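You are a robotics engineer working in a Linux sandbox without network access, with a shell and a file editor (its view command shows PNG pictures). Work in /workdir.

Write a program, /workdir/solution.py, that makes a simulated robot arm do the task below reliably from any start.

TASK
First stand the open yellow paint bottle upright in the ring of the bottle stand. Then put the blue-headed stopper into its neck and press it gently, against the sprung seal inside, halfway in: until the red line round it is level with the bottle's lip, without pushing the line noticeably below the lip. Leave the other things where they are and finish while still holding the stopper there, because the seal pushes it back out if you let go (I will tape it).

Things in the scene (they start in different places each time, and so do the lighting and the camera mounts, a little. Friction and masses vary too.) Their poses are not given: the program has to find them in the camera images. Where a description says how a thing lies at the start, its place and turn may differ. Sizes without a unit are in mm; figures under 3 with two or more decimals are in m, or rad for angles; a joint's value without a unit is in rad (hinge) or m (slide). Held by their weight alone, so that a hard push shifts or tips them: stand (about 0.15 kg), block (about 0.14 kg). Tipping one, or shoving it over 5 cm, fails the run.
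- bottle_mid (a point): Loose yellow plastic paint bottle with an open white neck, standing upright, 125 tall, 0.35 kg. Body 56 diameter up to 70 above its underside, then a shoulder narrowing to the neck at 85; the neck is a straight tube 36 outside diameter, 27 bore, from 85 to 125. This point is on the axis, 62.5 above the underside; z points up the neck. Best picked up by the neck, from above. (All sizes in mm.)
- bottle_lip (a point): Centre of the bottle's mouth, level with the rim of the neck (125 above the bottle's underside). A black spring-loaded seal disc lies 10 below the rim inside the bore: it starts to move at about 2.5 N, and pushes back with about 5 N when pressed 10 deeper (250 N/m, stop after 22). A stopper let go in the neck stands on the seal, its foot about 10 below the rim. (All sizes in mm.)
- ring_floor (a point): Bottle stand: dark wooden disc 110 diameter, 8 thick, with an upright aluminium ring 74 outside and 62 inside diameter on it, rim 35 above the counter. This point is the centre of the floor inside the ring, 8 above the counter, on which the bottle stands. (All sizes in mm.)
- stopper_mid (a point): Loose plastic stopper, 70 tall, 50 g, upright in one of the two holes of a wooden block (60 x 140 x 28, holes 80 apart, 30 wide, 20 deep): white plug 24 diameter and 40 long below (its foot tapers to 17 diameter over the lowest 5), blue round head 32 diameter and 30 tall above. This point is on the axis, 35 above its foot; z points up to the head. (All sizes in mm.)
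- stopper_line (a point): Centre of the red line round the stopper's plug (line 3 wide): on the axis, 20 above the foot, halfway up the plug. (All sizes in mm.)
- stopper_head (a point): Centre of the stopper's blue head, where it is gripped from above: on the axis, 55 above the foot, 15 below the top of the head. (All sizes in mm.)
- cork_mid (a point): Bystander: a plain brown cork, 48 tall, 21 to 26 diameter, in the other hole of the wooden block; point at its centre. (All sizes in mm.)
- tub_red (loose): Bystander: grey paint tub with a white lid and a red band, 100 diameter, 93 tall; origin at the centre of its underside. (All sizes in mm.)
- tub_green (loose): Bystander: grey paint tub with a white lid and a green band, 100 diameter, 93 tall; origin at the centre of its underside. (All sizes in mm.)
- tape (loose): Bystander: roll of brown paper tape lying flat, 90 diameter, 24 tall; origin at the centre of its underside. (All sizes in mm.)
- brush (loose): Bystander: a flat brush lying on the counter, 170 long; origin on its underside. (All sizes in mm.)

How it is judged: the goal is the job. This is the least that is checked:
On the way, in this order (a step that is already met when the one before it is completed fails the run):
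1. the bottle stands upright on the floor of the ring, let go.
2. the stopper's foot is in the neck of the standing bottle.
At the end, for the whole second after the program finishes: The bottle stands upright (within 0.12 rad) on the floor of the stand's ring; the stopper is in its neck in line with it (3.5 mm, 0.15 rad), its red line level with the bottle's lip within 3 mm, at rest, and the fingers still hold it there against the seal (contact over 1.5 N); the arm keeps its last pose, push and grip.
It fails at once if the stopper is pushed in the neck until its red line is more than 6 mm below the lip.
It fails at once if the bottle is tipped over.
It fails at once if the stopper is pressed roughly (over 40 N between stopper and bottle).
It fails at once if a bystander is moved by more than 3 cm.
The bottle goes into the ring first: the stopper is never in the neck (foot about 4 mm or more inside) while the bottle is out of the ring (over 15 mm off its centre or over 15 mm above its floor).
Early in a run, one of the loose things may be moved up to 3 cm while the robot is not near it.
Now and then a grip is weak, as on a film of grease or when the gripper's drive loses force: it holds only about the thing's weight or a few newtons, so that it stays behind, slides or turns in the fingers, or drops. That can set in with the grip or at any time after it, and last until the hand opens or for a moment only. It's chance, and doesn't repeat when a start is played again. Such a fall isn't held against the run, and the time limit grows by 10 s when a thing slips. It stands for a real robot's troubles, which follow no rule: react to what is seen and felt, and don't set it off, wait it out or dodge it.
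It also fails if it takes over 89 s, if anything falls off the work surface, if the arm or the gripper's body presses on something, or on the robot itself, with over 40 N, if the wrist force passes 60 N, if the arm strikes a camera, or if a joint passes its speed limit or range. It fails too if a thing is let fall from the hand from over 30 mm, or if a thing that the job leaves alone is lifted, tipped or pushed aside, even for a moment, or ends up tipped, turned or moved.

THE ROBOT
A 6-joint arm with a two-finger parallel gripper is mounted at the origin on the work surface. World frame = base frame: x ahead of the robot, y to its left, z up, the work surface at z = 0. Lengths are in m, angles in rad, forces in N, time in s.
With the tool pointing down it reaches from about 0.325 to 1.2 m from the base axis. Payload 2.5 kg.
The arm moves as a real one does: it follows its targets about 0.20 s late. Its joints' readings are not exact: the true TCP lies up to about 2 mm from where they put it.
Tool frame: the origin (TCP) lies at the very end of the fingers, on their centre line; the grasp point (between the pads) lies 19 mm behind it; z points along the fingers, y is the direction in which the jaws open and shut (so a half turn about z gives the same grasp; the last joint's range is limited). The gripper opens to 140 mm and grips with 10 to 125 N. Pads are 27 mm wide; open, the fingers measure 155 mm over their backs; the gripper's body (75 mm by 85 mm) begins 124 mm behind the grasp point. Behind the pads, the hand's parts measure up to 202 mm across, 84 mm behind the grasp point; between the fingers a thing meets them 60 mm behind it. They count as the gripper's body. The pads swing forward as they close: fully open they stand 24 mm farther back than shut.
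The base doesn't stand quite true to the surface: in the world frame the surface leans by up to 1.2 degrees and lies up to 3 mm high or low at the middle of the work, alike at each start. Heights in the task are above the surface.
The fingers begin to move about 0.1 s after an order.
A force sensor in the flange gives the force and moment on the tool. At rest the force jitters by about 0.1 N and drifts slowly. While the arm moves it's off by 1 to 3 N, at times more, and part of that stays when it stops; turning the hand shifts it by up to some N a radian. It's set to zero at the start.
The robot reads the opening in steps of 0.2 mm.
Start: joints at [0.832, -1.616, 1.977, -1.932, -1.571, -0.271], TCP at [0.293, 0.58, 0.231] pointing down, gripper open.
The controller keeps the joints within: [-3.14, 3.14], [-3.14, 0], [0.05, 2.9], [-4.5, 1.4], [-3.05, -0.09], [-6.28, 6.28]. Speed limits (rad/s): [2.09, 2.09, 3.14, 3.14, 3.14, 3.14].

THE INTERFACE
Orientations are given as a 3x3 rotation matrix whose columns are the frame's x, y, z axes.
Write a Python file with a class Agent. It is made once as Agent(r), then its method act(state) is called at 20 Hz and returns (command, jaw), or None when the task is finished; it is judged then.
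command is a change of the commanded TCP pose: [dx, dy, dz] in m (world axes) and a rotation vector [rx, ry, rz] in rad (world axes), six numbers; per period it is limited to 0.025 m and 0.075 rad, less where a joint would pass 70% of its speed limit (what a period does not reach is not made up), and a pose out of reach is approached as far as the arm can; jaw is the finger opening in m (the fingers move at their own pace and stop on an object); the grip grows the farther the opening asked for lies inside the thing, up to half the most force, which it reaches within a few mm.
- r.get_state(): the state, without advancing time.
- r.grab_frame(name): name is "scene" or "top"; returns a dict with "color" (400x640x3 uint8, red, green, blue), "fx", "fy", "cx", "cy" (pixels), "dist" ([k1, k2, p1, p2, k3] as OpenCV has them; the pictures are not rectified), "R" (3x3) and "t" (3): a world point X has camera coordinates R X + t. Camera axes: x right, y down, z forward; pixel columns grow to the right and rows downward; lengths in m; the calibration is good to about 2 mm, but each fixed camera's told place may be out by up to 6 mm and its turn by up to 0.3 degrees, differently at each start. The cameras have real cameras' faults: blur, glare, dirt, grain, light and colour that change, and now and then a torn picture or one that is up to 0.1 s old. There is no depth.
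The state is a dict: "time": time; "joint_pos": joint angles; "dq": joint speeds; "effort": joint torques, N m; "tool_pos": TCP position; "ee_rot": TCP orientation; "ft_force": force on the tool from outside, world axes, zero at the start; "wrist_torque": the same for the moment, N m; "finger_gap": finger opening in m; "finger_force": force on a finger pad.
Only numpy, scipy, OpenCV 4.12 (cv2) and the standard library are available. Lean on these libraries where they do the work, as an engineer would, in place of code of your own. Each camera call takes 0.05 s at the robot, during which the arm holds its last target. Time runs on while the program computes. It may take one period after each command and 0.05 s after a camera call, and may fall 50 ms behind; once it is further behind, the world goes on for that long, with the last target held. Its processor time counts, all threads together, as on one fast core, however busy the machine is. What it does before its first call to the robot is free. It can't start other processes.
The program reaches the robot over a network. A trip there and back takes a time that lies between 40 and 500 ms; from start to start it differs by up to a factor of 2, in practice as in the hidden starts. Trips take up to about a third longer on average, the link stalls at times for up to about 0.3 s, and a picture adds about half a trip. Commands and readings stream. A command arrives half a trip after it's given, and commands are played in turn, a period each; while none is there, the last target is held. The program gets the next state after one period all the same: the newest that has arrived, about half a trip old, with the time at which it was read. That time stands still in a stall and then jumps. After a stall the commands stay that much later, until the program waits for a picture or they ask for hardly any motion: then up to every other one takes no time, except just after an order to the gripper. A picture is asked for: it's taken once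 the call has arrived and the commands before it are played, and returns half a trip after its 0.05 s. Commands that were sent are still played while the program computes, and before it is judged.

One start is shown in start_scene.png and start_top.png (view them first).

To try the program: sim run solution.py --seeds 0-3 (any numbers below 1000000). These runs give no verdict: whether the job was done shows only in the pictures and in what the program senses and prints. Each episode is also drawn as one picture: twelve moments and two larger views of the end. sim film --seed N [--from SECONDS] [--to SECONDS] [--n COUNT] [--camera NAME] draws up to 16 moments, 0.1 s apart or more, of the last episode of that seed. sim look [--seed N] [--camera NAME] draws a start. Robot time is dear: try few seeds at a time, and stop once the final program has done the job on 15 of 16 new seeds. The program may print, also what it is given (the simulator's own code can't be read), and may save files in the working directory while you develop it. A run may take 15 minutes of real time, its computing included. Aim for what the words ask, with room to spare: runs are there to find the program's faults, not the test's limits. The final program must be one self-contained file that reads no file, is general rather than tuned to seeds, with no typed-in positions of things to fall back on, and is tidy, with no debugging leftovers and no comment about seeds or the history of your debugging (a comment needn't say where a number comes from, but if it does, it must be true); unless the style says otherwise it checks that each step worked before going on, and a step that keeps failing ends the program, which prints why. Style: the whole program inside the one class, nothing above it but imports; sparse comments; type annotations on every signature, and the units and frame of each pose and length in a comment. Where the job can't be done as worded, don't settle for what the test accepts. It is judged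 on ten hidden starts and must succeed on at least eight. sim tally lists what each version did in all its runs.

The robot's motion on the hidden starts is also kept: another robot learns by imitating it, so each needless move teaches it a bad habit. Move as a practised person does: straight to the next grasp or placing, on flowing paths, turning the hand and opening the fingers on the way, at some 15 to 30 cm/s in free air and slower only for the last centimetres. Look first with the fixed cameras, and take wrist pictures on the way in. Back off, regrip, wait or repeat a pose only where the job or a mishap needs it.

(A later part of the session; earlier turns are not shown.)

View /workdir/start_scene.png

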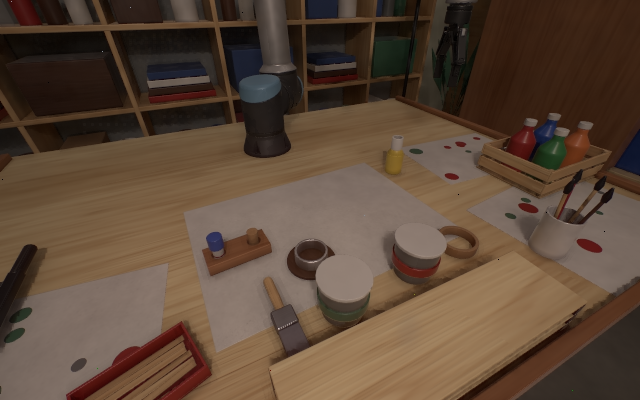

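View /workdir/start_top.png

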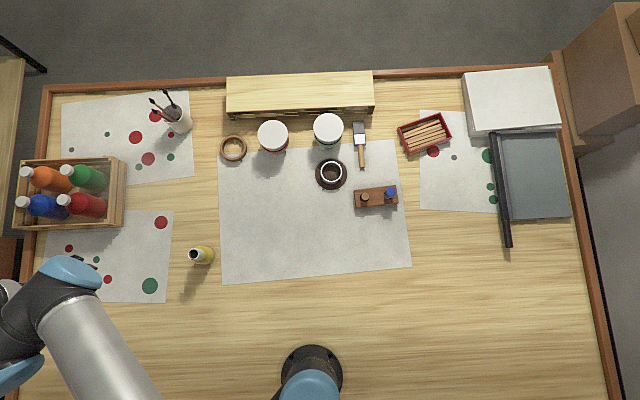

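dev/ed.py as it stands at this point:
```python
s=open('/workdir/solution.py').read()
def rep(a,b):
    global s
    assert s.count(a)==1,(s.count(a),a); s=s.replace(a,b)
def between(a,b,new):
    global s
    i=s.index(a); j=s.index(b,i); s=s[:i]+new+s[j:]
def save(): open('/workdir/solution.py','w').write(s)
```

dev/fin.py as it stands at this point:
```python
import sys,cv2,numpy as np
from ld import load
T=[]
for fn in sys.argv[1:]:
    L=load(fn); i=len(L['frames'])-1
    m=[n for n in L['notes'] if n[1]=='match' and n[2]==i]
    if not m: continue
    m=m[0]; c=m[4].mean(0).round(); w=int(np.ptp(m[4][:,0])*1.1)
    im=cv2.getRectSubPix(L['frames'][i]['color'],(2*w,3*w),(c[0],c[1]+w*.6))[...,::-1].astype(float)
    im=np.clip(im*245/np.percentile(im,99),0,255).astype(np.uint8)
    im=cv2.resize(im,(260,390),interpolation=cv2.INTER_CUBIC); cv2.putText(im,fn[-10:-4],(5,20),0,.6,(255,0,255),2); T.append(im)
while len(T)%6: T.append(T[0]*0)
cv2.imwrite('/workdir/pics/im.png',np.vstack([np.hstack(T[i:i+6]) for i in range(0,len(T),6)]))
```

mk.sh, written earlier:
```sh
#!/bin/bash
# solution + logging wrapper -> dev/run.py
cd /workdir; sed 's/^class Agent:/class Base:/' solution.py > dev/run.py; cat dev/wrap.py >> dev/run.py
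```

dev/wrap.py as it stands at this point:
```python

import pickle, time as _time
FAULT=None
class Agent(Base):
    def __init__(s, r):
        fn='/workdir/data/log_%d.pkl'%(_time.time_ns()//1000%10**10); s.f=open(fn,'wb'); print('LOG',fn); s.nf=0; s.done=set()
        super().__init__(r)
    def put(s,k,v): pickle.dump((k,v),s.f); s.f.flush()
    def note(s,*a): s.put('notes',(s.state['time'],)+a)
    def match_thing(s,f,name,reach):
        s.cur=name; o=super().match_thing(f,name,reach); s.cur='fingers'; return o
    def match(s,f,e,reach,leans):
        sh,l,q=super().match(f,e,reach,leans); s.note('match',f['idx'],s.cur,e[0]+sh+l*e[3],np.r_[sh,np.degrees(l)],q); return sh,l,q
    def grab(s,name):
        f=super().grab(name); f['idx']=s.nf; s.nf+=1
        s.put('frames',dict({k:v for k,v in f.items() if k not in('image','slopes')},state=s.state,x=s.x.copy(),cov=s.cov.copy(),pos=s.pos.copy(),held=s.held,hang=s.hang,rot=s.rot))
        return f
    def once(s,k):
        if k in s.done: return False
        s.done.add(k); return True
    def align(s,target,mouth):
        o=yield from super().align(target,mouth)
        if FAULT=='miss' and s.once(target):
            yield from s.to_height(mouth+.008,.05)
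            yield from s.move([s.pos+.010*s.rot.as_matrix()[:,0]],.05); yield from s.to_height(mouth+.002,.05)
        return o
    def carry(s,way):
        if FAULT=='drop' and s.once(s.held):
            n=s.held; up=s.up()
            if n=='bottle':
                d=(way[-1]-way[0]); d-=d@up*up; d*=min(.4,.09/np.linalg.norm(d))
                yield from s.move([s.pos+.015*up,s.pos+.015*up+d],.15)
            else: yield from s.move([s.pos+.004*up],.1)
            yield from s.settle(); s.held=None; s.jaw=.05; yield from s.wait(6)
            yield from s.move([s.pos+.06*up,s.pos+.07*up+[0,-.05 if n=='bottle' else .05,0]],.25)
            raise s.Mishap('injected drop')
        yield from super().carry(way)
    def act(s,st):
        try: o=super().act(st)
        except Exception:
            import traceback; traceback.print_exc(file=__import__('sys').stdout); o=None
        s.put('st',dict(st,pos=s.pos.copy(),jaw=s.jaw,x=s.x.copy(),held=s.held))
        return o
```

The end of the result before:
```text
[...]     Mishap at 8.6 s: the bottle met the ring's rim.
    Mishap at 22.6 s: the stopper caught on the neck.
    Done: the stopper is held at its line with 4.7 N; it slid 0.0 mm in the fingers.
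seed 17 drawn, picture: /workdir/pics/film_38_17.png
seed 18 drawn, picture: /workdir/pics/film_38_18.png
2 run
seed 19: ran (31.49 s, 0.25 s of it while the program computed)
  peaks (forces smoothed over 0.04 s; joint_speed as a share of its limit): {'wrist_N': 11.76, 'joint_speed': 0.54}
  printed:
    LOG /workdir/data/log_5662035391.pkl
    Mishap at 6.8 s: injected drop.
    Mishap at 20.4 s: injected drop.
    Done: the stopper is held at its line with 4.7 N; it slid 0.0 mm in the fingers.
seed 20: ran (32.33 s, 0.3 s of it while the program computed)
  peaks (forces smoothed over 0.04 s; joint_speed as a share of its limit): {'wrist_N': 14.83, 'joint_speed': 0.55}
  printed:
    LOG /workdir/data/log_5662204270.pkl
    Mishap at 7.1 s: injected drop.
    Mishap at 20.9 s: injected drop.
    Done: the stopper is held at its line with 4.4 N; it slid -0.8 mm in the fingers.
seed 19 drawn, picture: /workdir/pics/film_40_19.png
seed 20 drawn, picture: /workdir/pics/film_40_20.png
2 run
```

```bash
cd /workdir; sed -n 1,400p solution.py; awk 'length>120' solution.py
```

View /workdir/pics/film_38_17.png

```text
from itertools import product
from typing import Any, Callable, Generator, Optional, Sequence

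import cv2
import numpy as np
from scipy.ndimage import maximum_filter
from scipy.spatial.transform import Rotation


class Agent:
    """Stands the bottle in the ring, then presses the stopper into its neck up to the red line.

    Positions and directions are in the world frame; lengths in m, angles in rad, forces in N and times in s,
    except where a comment says mm or pixels. One Kalman filter holds the places of the things together with the
    errors of the cameras and the lean of the surface. The job is a generator that yields one command a period.
    """

    Command = tuple[np.ndarray, float]  # change of the TCP pose (m, rad, world axes), finger opening (m)
    Steps = Generator[Command, None, Any]
    Edges = tuple[np.ndarray, np.ndarray, np.ndarray, np.ndarray]  # pixels, inward normals, tints, pixels/rad of lean

    DT = 0.05
    TRIES = 6
    SPEED = 0.27  # m/s in free air
    GIVE = 0.0004  # m that the arm yields to the seal
    LEAD = 0.0019  # m that the target may run ahead of the stiff arm where a hard contact can come
    FIRM = 20.0  # N on a pad below which a grip counts as weak
    SHIFT = 0.04  # m searched round a thing, which may have been moved
    FLOOR, RIM = 0.008, 0.035  # m above the surface: the ring's floor and rim
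    LIP = 0.125  # m above the bottle's underside
    SEAL, LINE = 0.010, 0.020  # m of the stopper's foot below the lip: touching the seal, red line level
    PRELOAD, SPRING = 2.5, 250.0  # N, N/m of the seal
    # m: diameter gripped, finger opening on the way in, TCP below the thing's mark
    GRIPS = {"bottle": (0.036, 0.116, 0.013), "stopper": (0.032, 0.100, 0.015)}

    # Directions in RGB space in which the colour changes on crossing an edge inwards.
    LIGHT = np.array([0.58, 0.58, 0.58])
    BLUE = np.array([-0.41, -0.41, 0.82])
    YELLOW = np.array([0.33, 0.49, -0.81])
    ANY = np.zeros(3)

    # Solids of revolution, in mm in the thing's frame (origin in the underside, z up the axis).
    # mark: z of the point that is tracked; rest: height of the underside above the surface at the start;
    # profile: (z, radius); bore: (radius, z of its floor); cues: (camera, z, tint, radius) of blobs to search for.
    # top, scene, held: the edges that show well in that view, at the size at which they appear, as
    # (radius, z, tint, part); the part is the near half, the far half or all of a circle, or walls from z to z.
    TUB = dict(mark=93, rest=0, profile=[(0, 46), (85, 48), (85.1, 50), (93, 50)], bore=(0, 93),
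               cues=[("top", 93, LIGHT + BLUE, 35), ("scene", 93, LIGHT + BLUE, 35)],
               top=[(50, 93, ANY, "all")], scene=[(50, 93, ANY, "all")])
    BODY = [(12, 125, -LIGHT, "all"), (17.5, 85, -YELLOW, "near"), (26.3, 2, YELLOW, "near"),
            (26.7, (6, 68), YELLOW, "walls")]
    DISC = [(30.5, 35, -LIGHT, "all"), (54.5, 8, -LIGHT, "far"), (54.5, 0.5, -LIGHT, "near")]
    HEAD = [(14.8, 70, BLUE, "far"), (14.8, 41.3, BLUE, "near"), (15, (42, 68), BLUE, "walls")]
    SHAPES = {
        "tub": TUB,
        "other tub": TUB,
        "bottle": dict(mark=105, rest=0, profile=[(0, 26), (70, 26), (78, 24), (85, 17), (125, 17)], bore=(12, 115),
                       cues=[("top", 125, -LIGHT, 10), ("top", 55, YELLOW, 20), ("scene", 50, YELLOW, 22)],
                       top=BODY, scene=BODY + [(17.5, (89, 120), ANY, "walls")], held=BODY),
        "stand": dict(mark=20, rest=0, profile=[(0, 54), (8, 54), (8.1, 36), (35, 36)], bore=(30.5, 8),
                      cues=[("top", 10, -LIGHT, 40)],
                      top=DISC + [(37.3, 35, LIGHT, "all")], scene=DISC + [(36.5, (10, 33), ANY, "walls")]),
        "stopper": dict(mark=55, rest=8, profile=[(0, 8.5), (5, 11), (41.3, 11), (41.4, 14.5), (70, 14.5)],
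                        bore=(0, 70), cues=[("top", 62, BLUE, 14), ("scene", 55, BLUE, 16)],
                        top=HEAD, scene=HEAD, held=HEAD),
    }

    # The filter's state: each camera's error (shift in m, turn in rad, world axes), the surface (height in m
    # at MIDDLE, slopes along x and y) and each thing's mark (m, world frame).
    SLOT = {"top": slice(0, 6), "scene": slice(6, 12), "surface": slice(12, 15), "bottle": slice(15, 18),
            "stand": slice(18, 21), "stopper": slice(21, 24), "tub": slice(24, 27), "other tub": slice(27, 30)}
    PRIOR = np.diag(np.r_[([0.003] * 3 + [0.0025] * 3) * 2, 0.003, 0.014, 0.014, [0.05] * 15] ** 2)
    MIDDLE = np.array([0.55, 0.0])  # m, world x and y
    CELL = 0.005
    CELLS = np.stack(np.mgrid[0.28:0.92:CELL, -0.54:0.58:CELL], -1)  # m, world x and y of the area searched

    class Mishap(Exception):
        """A step went wrong and can be tried again."""

    class Failure(Exception):
        """The job cannot be finished."""

    def __init__(self, r: Any) -> None:
        cv2.setNumThreads(1)
        self.r = r
        self.x, self.cov = np.zeros(len(self.PRIOR)), self.PRIOR.copy()
        self.frames: dict[str, dict] = {}
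        self.found: list[str] = []
        self.forces: list[np.ndarray] = []
        self.held: Optional[str] = None
        self.hang = np.array([0.0, 0.0, 1.0])  # axis of the held thing, world frame
        self.weakened = False  # whether the present grip has lost force at any time
        self.misses = 0  # times the held thing has met the edge of the mouth it is meant for
        self.source = np.zeros(3)  # m, world frame: the mark of the thing last reached for, where it stood
        self.state = r.get_state()
        # The commanded TCP pose (world frame) and finger opening (m).
        self.pos, self.rot = np.array(self.state["tool_pos"]), Rotation.from_matrix(self.state["ee_rot"])
        self.jaw = self.state["finger_gap"]
        self.steps = self.job()

    def act(self, state: dict) -> Optional[Command]:
        self.state = state
        self.forces.append(np.array(state["ft_force"]))
        try:
            return next(self.steps, None)
        except self.Failure as why:
            print(f"Stopped: {why}.")
            return None

    # ---- The job

    def job(self) -> Steps:
        self.survey()
        for name, stage in (("bottle", self.stand_bottle), ("stopper", self.press_stopper)):
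            self.misses = 0
            for attempt in range(self.TRIES):
                try:
                    if attempt and not self.held:
                        yield from self.find_again(name)
                    yield from stage()
                    break
                except self.Mishap as why:
                    print(f"Mishap at {self.state['time']:.1f} s: {why}.")
            else:
                raise self.Failure(f"the {name} is not in place after {self.TRIES} tries")

    def stand_bottle(self) -> Steps:
        if not self.held:
            if self.in_ring():
                return
            yield from self.pick("bottle")
            yield from self.carry_bottle()
        idle = yield from self.align("stand", self.RIM)
        if (yield from self.feel(self.RIM - 0.004, idle + 5)):
            yield from self.retreat(self.RIM, "the bottle met the ring's rim")
        if not self.weakened:  # else the bottle may hang lower than it was seen, and has to feel all its way
            yield from self.to_height(self.FLOOR + 0.002, 0.06)
        if not (yield from self.feel(self.FLOOR - 0.005, idle + 3)) or self.weakened:
            self.loosen("bottle", 0.01, self.up())
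        self.rests("bottle", self.FLOOR)
        yield from self.release(self.GRIPS["stopper"][1])
        if "bottle" not in self.observe(["bottle", "stopper"]) or not self.in_ring():
            raise self.Mishap("the bottle is not seen standing in the ring")

    def carry_bottle(self) -> Steps:
        start, goal, up = self.foot("bottle"), self.foot("stand"), self.up()
        way = np.linspace(start, goal, 50)[:, :2]
        height = self.RIM + 0.035  # m of the underside above the surface; higher past tall things
        for name, radius in (("tub", 0.11), ("other tub", 0.11), ("stopper", 0.14)):
            if name not in self.found or np.linalg.norm(way - self.at(name)[:2], axis=1).min() < radius:
                height = 0.12
        yield from self.carry([start + height * up, goal + height * up, goal + (self.RIM + 0.018) * up])

    def press_stopper(self) -> Steps:
        lip = self.FLOOR + self.LIP  # m above the surface
        if not self.held:
            yield from self.pick("stopper")
            if self.height(self.foot("stopper")) > lip - 2 * self.SEAL:  # picked up in the neck: off the seal
                yield from self.to_height(lip - 0.004, 0.04)
            else:
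                yield from self.carry_stopper()
        idle = yield from self.align("bottle", lip)
        idle = yield from self.press(idle)
        yield from self.settle()
        yield from self.wait(4)
        pressed = self.foot("stopper")
        self.loosen("stopper", 0.003, self.up())
        self.observe(["stopper"])
        yield from self.wait(4)
        slid = (self.foot("stopper") - pressed) @ self.up()
        force = self.push(4) - idle
        wanted = self.PRELOAD + self.SPRING * (self.LINE - self.SEAL)
        if abs(slid) > 0.002 or force < wanted - 1.3 or self.state["finger_force"] < self.FIRM:
            # Unload the seal before letting go, so that it does not throw the stopper out.
            yield from self.to_height(lip - self.SEAL + 0.001, 0.03)
            yield from self.settle()
            yield from self.release(0.06)
            raise self.Mishap(f"the grip on the stopper gave way (slid {1e3 * slid:.1f} mm, pressed with {force:.1f} N)")
        print(f"Done: the stopper is held at its line with {force:.1f} N; it slid {1e3 * slid:.1f} mm in the fingers.")

    def carry_stopper(self) -> Steps:
        start, up = self.foot("stopper"), self.up()
        lip = self.foot("bottle") + self.LIP * up
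        back = start - lip - (start - lip) @ up * up
        back *= max(0.3, 0.06 / np.linalg.norm(back))
        yield from self.carry([start + 0.08 * up, lip + back + 0.03 * up, lip + 0.035 * up, lip + 0.016 * up])

    def press(self, idle: float) -> Steps:
        """Pushes the stopper in to its line, measured from where the seal is felt. Returns the force's zero."""
        up = self.up()
        lip = self.foot("bottle") + self.LIP * up
        seals = self.SEAL + np.arange(-0.005, 0.0035, 0.0002)  # where the seal may be met, m below the lip
        depths, forces = [], []
        seal, zero = self.SEAL, idle
        moment = yield from self.catch_up()
        for _ in range(300):
            target = (lip - self.foot("stopper")) @ up
            depths.append(target - self.lead())
            forces.append(self.push(1))
            entering = depths[-1] < 0.005
            if forces[-1] - idle > (6 if entering else 12):
                yield from self.retreat(self.FLOOR + self.LIP, "the stopper caught on the neck")
            past = np.array(depths) - seals[:, None]
            errors = np.array(forces) - np.clip(past / 0.0004, 0, 1) * (self.PRELOAD + self.SPRING * past)
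            zeros = np.median(errors, axis=1)
            best = np.argmin(np.abs(errors - zeros[:, None]).sum(1) / 0.4 + ((seals - self.SEAL) / 0.002) ** 2)
            seal, zero = seals[best], zeros[best]
            left = seal + self.LINE - self.SEAL + self.GIVE - target
            if left < 1e-5:
                return zero
            yield self.creep(self.LEAD if entering else 2 * self.LEAD, left, moment if depths[-1] < seal else None)
        raise self.Failure("the arm does not follow its target")

    def pick(self, name: str) -> Steps:
        width, opening, below = self.GRIPS[name]
        up = self.up()
        self.source = self.at(name)
        goal = self.source - below * up
        if np.linalg.norm((goal - self.pos)[:2]) > 0.015:
            # The open fingers pass over the bottle and come down round the thing, wherever it may have been moved.
            rise = self.FLOOR + self.LIP + 0.025 - self.height(self.pos)
            way = [self.pos + rise * up] if rise > 0.015 else []
            self.jaw = opening
            yield from self.move(way + [goal + 0.07 * up, goal], self.SPEED, self.facing(goal))
        else:
            yield from self.move([goal], 0.15)
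        yield from self.settle()
        if not self.observe([name], fingers=True):
            raise self.Mishap(f"the {name} is not seen between the fingers")
        self.source = self.at(name)
        # The fingers meet the thing slowly, so that it is not knocked askew between the pads.
        for command, _ in self.move([self.at(name) - below * up], 0.08):
            clear = width + 0.012 + 3 * np.linalg.norm((self.at(name) - below * up - self.pos)[:2])
            self.jaw = min(self.jaw, max(clear, self.jaw - 0.2 * self.DT))
            yield command, self.jaw
        while self.jaw > width - 0.008:
            self.jaw -= (0.2 if self.jaw > width + 0.016 else 0.05) * self.DT
            yield self.step()
        for _ in range(20):
            if self.state["finger_force"] > 30 or self.state["finger_gap"] < width - 0.006:
                break
            yield self.step()
        if not width - 0.006 < self.state["finger_gap"] < width + 0.004:
            raise self.Mishap(f"the fingers missed the {name}")
        across = self.rot.as_matrix()[:, 1]
        self.loosen(name, 0.002, across)
        self.fuse(lambda x: across @ (self.at(name, x) - self.pos), 0.0005)
        self.held, self.hang, self.weakened = name, self.up(), False

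    def carry(self, way: list[np.ndarray]) -> Steps:
        """Takes the held thing's underside through the points, turning to keep it in the scene camera's view."""
        rot = self.facing(way[-1])
        reach = self.pos - self.foot(self.held)
        points = [p + reach for p in way[:-2]] + [p + (rot * self.rot.inv()).apply(reach) for p in way[-2:]]
        yield from self.move(points, self.SPEED, rot)
        self.loosen(self.held, 0.0007, np.eye(3))

    def align(self, target: str, mouth: float) -> Steps:
        """Looks, then brings the held thing upright to the target's mouth (m above the surface).

        Returns the upward force on the tool while the thing hung free.
        """
        yield from self.settle()
        idle = self.push(4)
        self.observe([target, self.held])
        up, foot = self.up(), self.foot(self.held)
        turn = np.cross(self.hang, up)
        turn = Rotation.from_rotvec(turn if np.linalg.norm(turn) > 0.025 else np.zeros(3))
        # The camera is least sure along its line of sight, so repeated misses are answered by searching that way.
        base = self.foot(target) + 0.003 * (self.misses // 2) * (-1) ** self.misses * self.rot.as_matrix()[:, 0]
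        level = self.height(foot)
        levels = [min(level, max(mouth + 0.008, level - 0.008)), min(level, mouth + 0.002)]
        reach = turn.apply(self.pos - foot)
        yield from self.move([base + (h - self.height(base)) * up + reach for h in levels], 0.07, turn * self.rot)
        return idle

    def retreat(self, mouth: float, why: str) -> Steps:
        self.misses += 1
        yield self.step(self.pos + self.lead() * self.up())
        yield from self.to_height(mouth + 0.014, 0.06)
        raise self.Mishap(why)

    def release(self, opening: float) -> Steps:
        name, self.held, self.jaw = self.held, None, opening
        if name:  # it rights itself from any lean that it had between the pads
            self.loosen(name, 0.0006, np.eye(3))
            self.loosen(name, 0.0015, self.rot.as_matrix()[:, 0])
        yield from self.wait(5)

    def in_ring(self) -> bool:
        off = self.foot("bottle") - self.foot("stand") - self.FLOOR * self.up()
        return bool(np.linalg.norm(off) < 0.007)

    def find_again(self, name: str) -> Steps:
        """Looks for a thing that left the hand: where it was going, where it came from, then anywhere."""
        yield from self.release(max(self.jaw, 0.06) if name == "stopper" else self.GRIPS[name][1])
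        yield from self.wait(5)
        mark, rest = (1e-3 * self.SHAPES[name][key] for key in ("mark", "rest"))
        seat = (("stand", self.FLOOR) if name == "bottle" else ("bottle", self.FLOOR + self.LIP - self.SEAL))
        for _ in range(3):
            frame = self.grab("scene")
            guesses = [(self.at(seat[0]), seat[1], 0.008), (self.source, rest, 0.02)]
            guesses += [(p, 0.0, 0.02) for p in self.candidates(name, ["scene"])[:4]]
            for place, height, reach in guesses:
                self.x[self.SLOT[name]] = place + (height + mark - self.height(place)) * self.up()
                pixel, _, quality = self.match_thing(frame, name, reach)
                if quality > 0.6:
                    self.loosen(name, 0.03, np.eye(3))
                    self.rests(name, height)
                    self.sighted(frame, name, pixel)
                    return
        raise self.Failure(f"the {name} left the hand and is not standing anywhere in view")

    # ---- Motion

    def step(self, pos: Optional[np.ndarray] = None, rot: Optional[Rotation] = None) -> Command:
        """The command that takes the target to this TCP pose (world frame); a held thing goes along."""
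        if self.held and self.state["finger_gap"] < self.GRIPS[self.held][0] - 0.006:
            name, self.held = self.held, None
            raise self.Mishap(f"the {name} slipped out of the fingers")
        pos = self.pos if pos is None else pos
        rot = self.rot if rot is None else rot
        turn = rot * self.rot.inv()
        if self.held:
            self.weakened |= self.state["finger_force"] < self.FIRM
            self.x[self.SLOT[self.held]] = pos + turn.apply(self.at(self.held) - self.pos)
            self.hang = turn.apply(self.hang)
        command = np.r_[pos - self.pos, turn.as_rotvec()]
        self.pos, self.rot = pos, rot
        return command, self.jaw

    def move(self, points: list[np.ndarray], speed: float, rot: Optional[Rotation] = None) -> Steps:
        """Moves the TCP through the points (world frame) with rounded corners, turning to rot on the way."""
        corners, path = [self.pos, *points], [self.pos]
        t = np.linspace(0, 1, 12)[:, None]
        for a, b, c in zip(corners, corners[1:], corners[2:]):
            p, q = (b + (e - b) * min(0.5, 0.04 / (np.linalg.norm(e - b) + 1e-9)) for e in (a, c))
            path.extend((1 - t) ** 2 * p + 2 * t * (1 - t) * b + t ** 2 * q)
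        path = np.array(path + corners[-1:])
        along = np.r_[0, np.cumsum(np.linalg.norm(np.diff(path, axis=0), axis=1) + 1e-9)]
        start = self.rot
        turn = np.zeros(3) if rot is None else (rot * start.inv()).as_rotvec()
        speed = min(speed, 0.85 * along[-1] / (np.linalg.norm(turn) + 1e-9))
        s = v = 0.0
        while s < along[-1]:
            braking = np.sqrt(2 * 0.4 * (along[-1] - s)) - 0.01
            v = min(speed, v + 0.6 * self.DT, max(braking, 0.01))
            s = min(s + v * self.DT, along[-1])
            share = s / along[-1]
            yield self.step(np.array([np.interp(s, along, c) for c in path.T]),
                            Rotation.from_rotvec(turn * share ** 2 * (3 - 2 * share)) * start)

    def to_height(self, height: float, speed: float) -> Steps:
        """Moves the held thing's underside straight to this height above the surface."""
        yield from self.move([self.pos + (height - self.height(self.foot(self.held))) * self.up()], speed)

    def feel(self, height: float, force: float) -> Steps:
        """Creeps down until the held thing's underside is at this height; True if the force stopped it first."""
        moment = yield from self.catch_up()
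        for _ in range(150):
            if self.push(1) > force:
                yield self.step(self.pos + self.lead() * self.up())
                return True
            if self.height(self.foot(self.held)) + self.lead() < height:
                return False
            yield self.creep(self.LEAD, np.inf, moment)
        raise self.Failure("the arm does not follow its target")

    def catch_up(self) -> Steps:
        """Lets the arm slow to a creep. Returns the moment on the tool then, N m."""
        for _ in range(30):
            if abs(self.lead()) < 1.5 * self.LEAD:
                break
            yield self.step()
        return np.array(self.state["wrist_torque"])

    def creep(self, lead: float, left: float, moment: Optional[np.ndarray]) -> Command:
        """A small step down, at most lead ahead of the arm; given the free moment, it yields to pushes sideways."""
        velocity = np.zeros(3)
        if moment is not None:
            aside = np.cross(self.up(), self.state["wrist_torque"] - moment)
            size = np.linalg.norm(aside) + 1e-9
            velocity = aside / size * np.clip(0.015 * (size - 0.08), 0, 0.003)
        down = np.clip(lead - self.lead(), 0, min(0.011 * self.DT, left))
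        return self.step(self.pos + velocity * self.DT - down * self.up())

    def settle(self) -> Steps:
        for period in range(60):
            if np.linalg.norm(self.state["tool_pos"] - self.pos) < (0.0013 if period < 25 else 0.004):
                return
            yield self.step()
        raise self.Failure("the arm does not reach its target")

    def wait(self, periods: int) -> Steps:
        for _ in range(periods):
            yield self.step()

    def lead(self) -> float:
        """How far the target is below the TCP, m."""
        return float((self.state["tool_pos"] - self.pos) @ self.up())
            raise self.Mishap(f"the grip on the stopper gave way (slid {1e3 * slid:.1f} mm, pressed with {force:.1f} N)")
```

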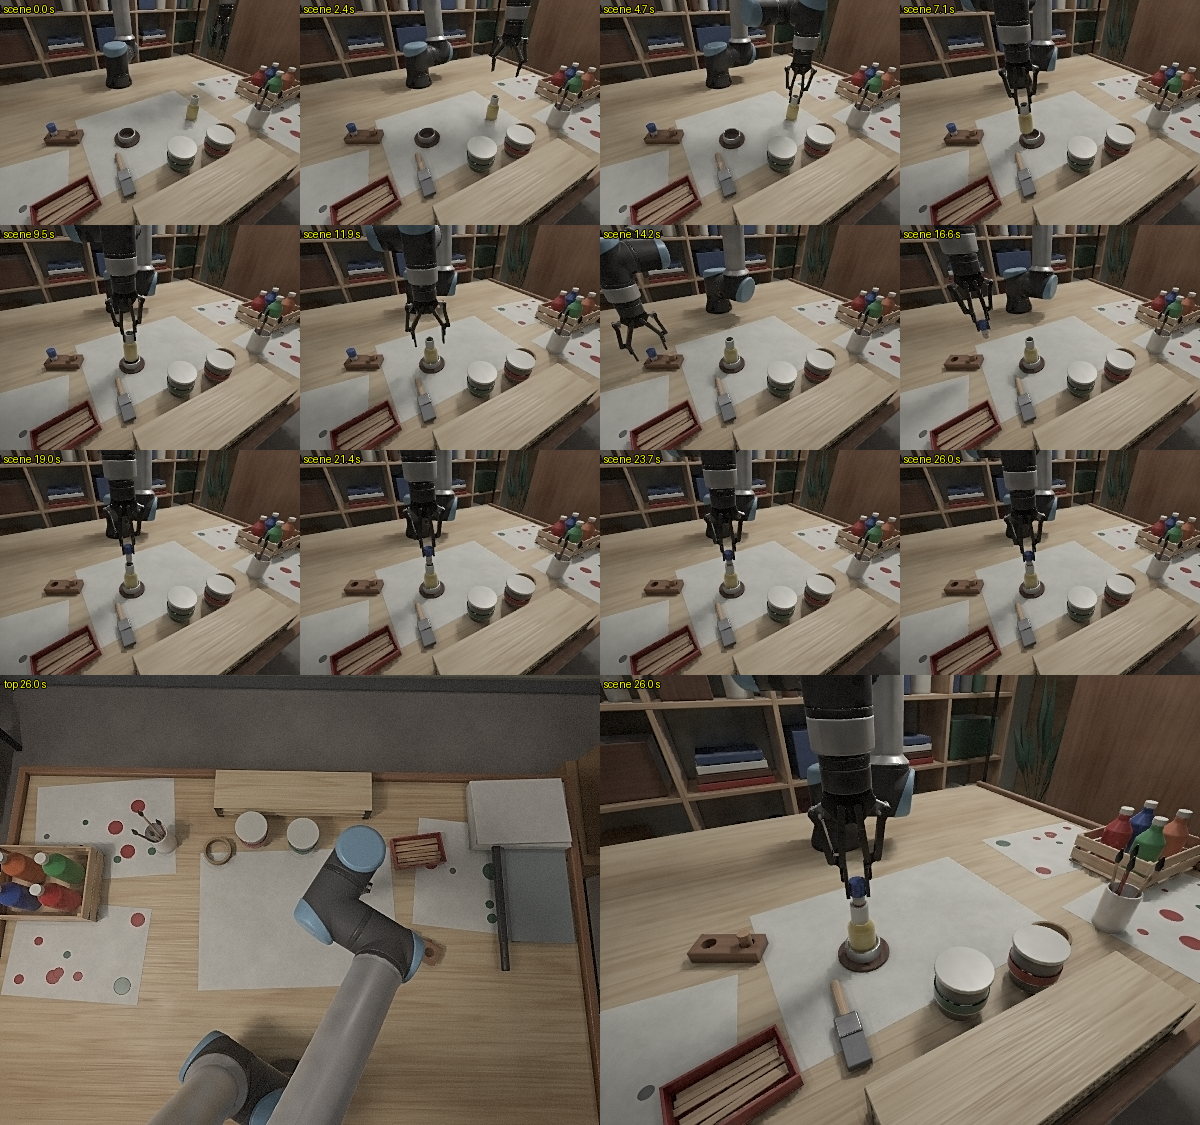

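```bash
cd /workdir/dev; python3 - <<'E'
from ed import *
rep('''            if self.height(self.foot("stopper")) > lip - 2 * self.SEAL:  # picked up in the neck: off the seal
                yield from self.to_height(lip - 0.004, 0.04)
            else:
                yield from self.carry_stopper()
''','''            if self.height(self.foot("stopper")) < lip - 2 * self.SEAL:  # else it was regripped in the neck
                yield from self.carry_stopper()
''')
rep('''        self.observe([target, self.held])
''','''        self.observe([target, self.held])
        self.weakened = False
''')
rep('''        level = self.height(foot)
''','''        level = max(self.height(foot), mouth - 0.004)  # a stopper already in the neck starts clear of the seal
''')
rep('''            past = np.array(depths)''','''            if self.weakened and self.state["finger_force"] > self.FIRM:
                yield from self.halt()
                raise self.Mishap("the grip faltered, so the stopper may have slid")
            past = np.array(depths)''')
rep('''        yield self.step(self.pos + self.lead() * self.up())
        yield from self.to_height(mouth''','''        yield from self.halt()
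        yield from self.to_height(mouth''')
rep('''                yield self.step(self.pos + self.lead() * self.up())
                return True''','''                yield from self.halt()
                return True''')
rep('''    def settle(self)''','''    def halt(self) -> Steps:
        """Takes the target back up to where the arm is."""
        yield self.step(self.pos + self.lead() * self.up())

    def settle(self)''')
rep('''        if not width - 0.006 < self.state["finger_gap"] < width + 0.004:
            raise self.Mishap(f"the fingers missed the {name}")''','''        if not -0.006 < self.state["finger_gap"] - width < 0.004 or self.state["finger_force"] < self.FIRM:
            raise self.Mishap(f"the fingers got no firm grip on the {name}")''')
rep('self.state["finger_force"] > 30 or','self.state["finger_force"] > 1.5 * self.FIRM or')
rep("# whether the present grip has lost force at any time","# whether the grip has been weak since the held thing was last seen")
rep('f"the grip on the stopper gave way (slid {1e3 * slid:.1f} mm, pressed with {force:.1f} N)"','f"the grip gave way (stopper slid {1e3 * slid:.1f} mm, pressed with {force:.1f} N)"')
rep('    DT = 0.05\n','    DT = 0.05  # s, one period\n')
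rep('    CELL = 0.005\n','    CELL = 0.005  # m\n')
save()
E
python3 - <<'E'
s=open('/workdir/dev/wrap.py').read()
s=s.replace("    def act(s,st):\n","""    def act(s,st):
        if FAULT=='weak' and s.held:
            h=s.height(s.foot(s.held))
            if (s.held=='bottle' and .03<h<.036) and s.once('w1'): st=dict(st,finger_force=5.)
            if (s.held=='stopper' and .11<h<.118) and s.once('w2'): st=dict(st,finger_force=5.)
""")
open('/workdir/dev/wrap.py','w').write(s)
E
cd ..; awk 'length>120' solution.py; mv data/log_* old/; dev/mk.sh; sed "s/^FAULT=None/FAULT='weak'/" dev/run.py > dev/run_weak.py; sim run dev/run_weak.py --seeds 21-22 | grep -v drawn; python3 dev/fin.py data/log_*
```

View /workdir/pics/im.png

```text
seed 21: ran (21.46 s, 0.25 s of it while the program computed)
  peaks (forces smoothed over 0.04 s; joint_speed as a share of its limit): {'wrist_N': 18.74, 'joint_speed': 0.48}
  printed:
    LOG /workdir/data/log_5745438916.pkl
    Done: the stopper is held at its line with 5.2 N; it slid -0.3 mm in the fingers.
seed 22: ran (22.53 s, 0.27 s of it while the program computed)
  peaks (forces smoothed over 0.04 s; joint_speed as a share of its limit): {'wrist_N': 20.62, 'joint_speed': 0.4}
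  printed:
    LOG /workdir/data/log_5745438492.pkl
    Done: the stopper is held at its line with 4.8 N; it slid -0.1 mm in the fingers.
2 run
```

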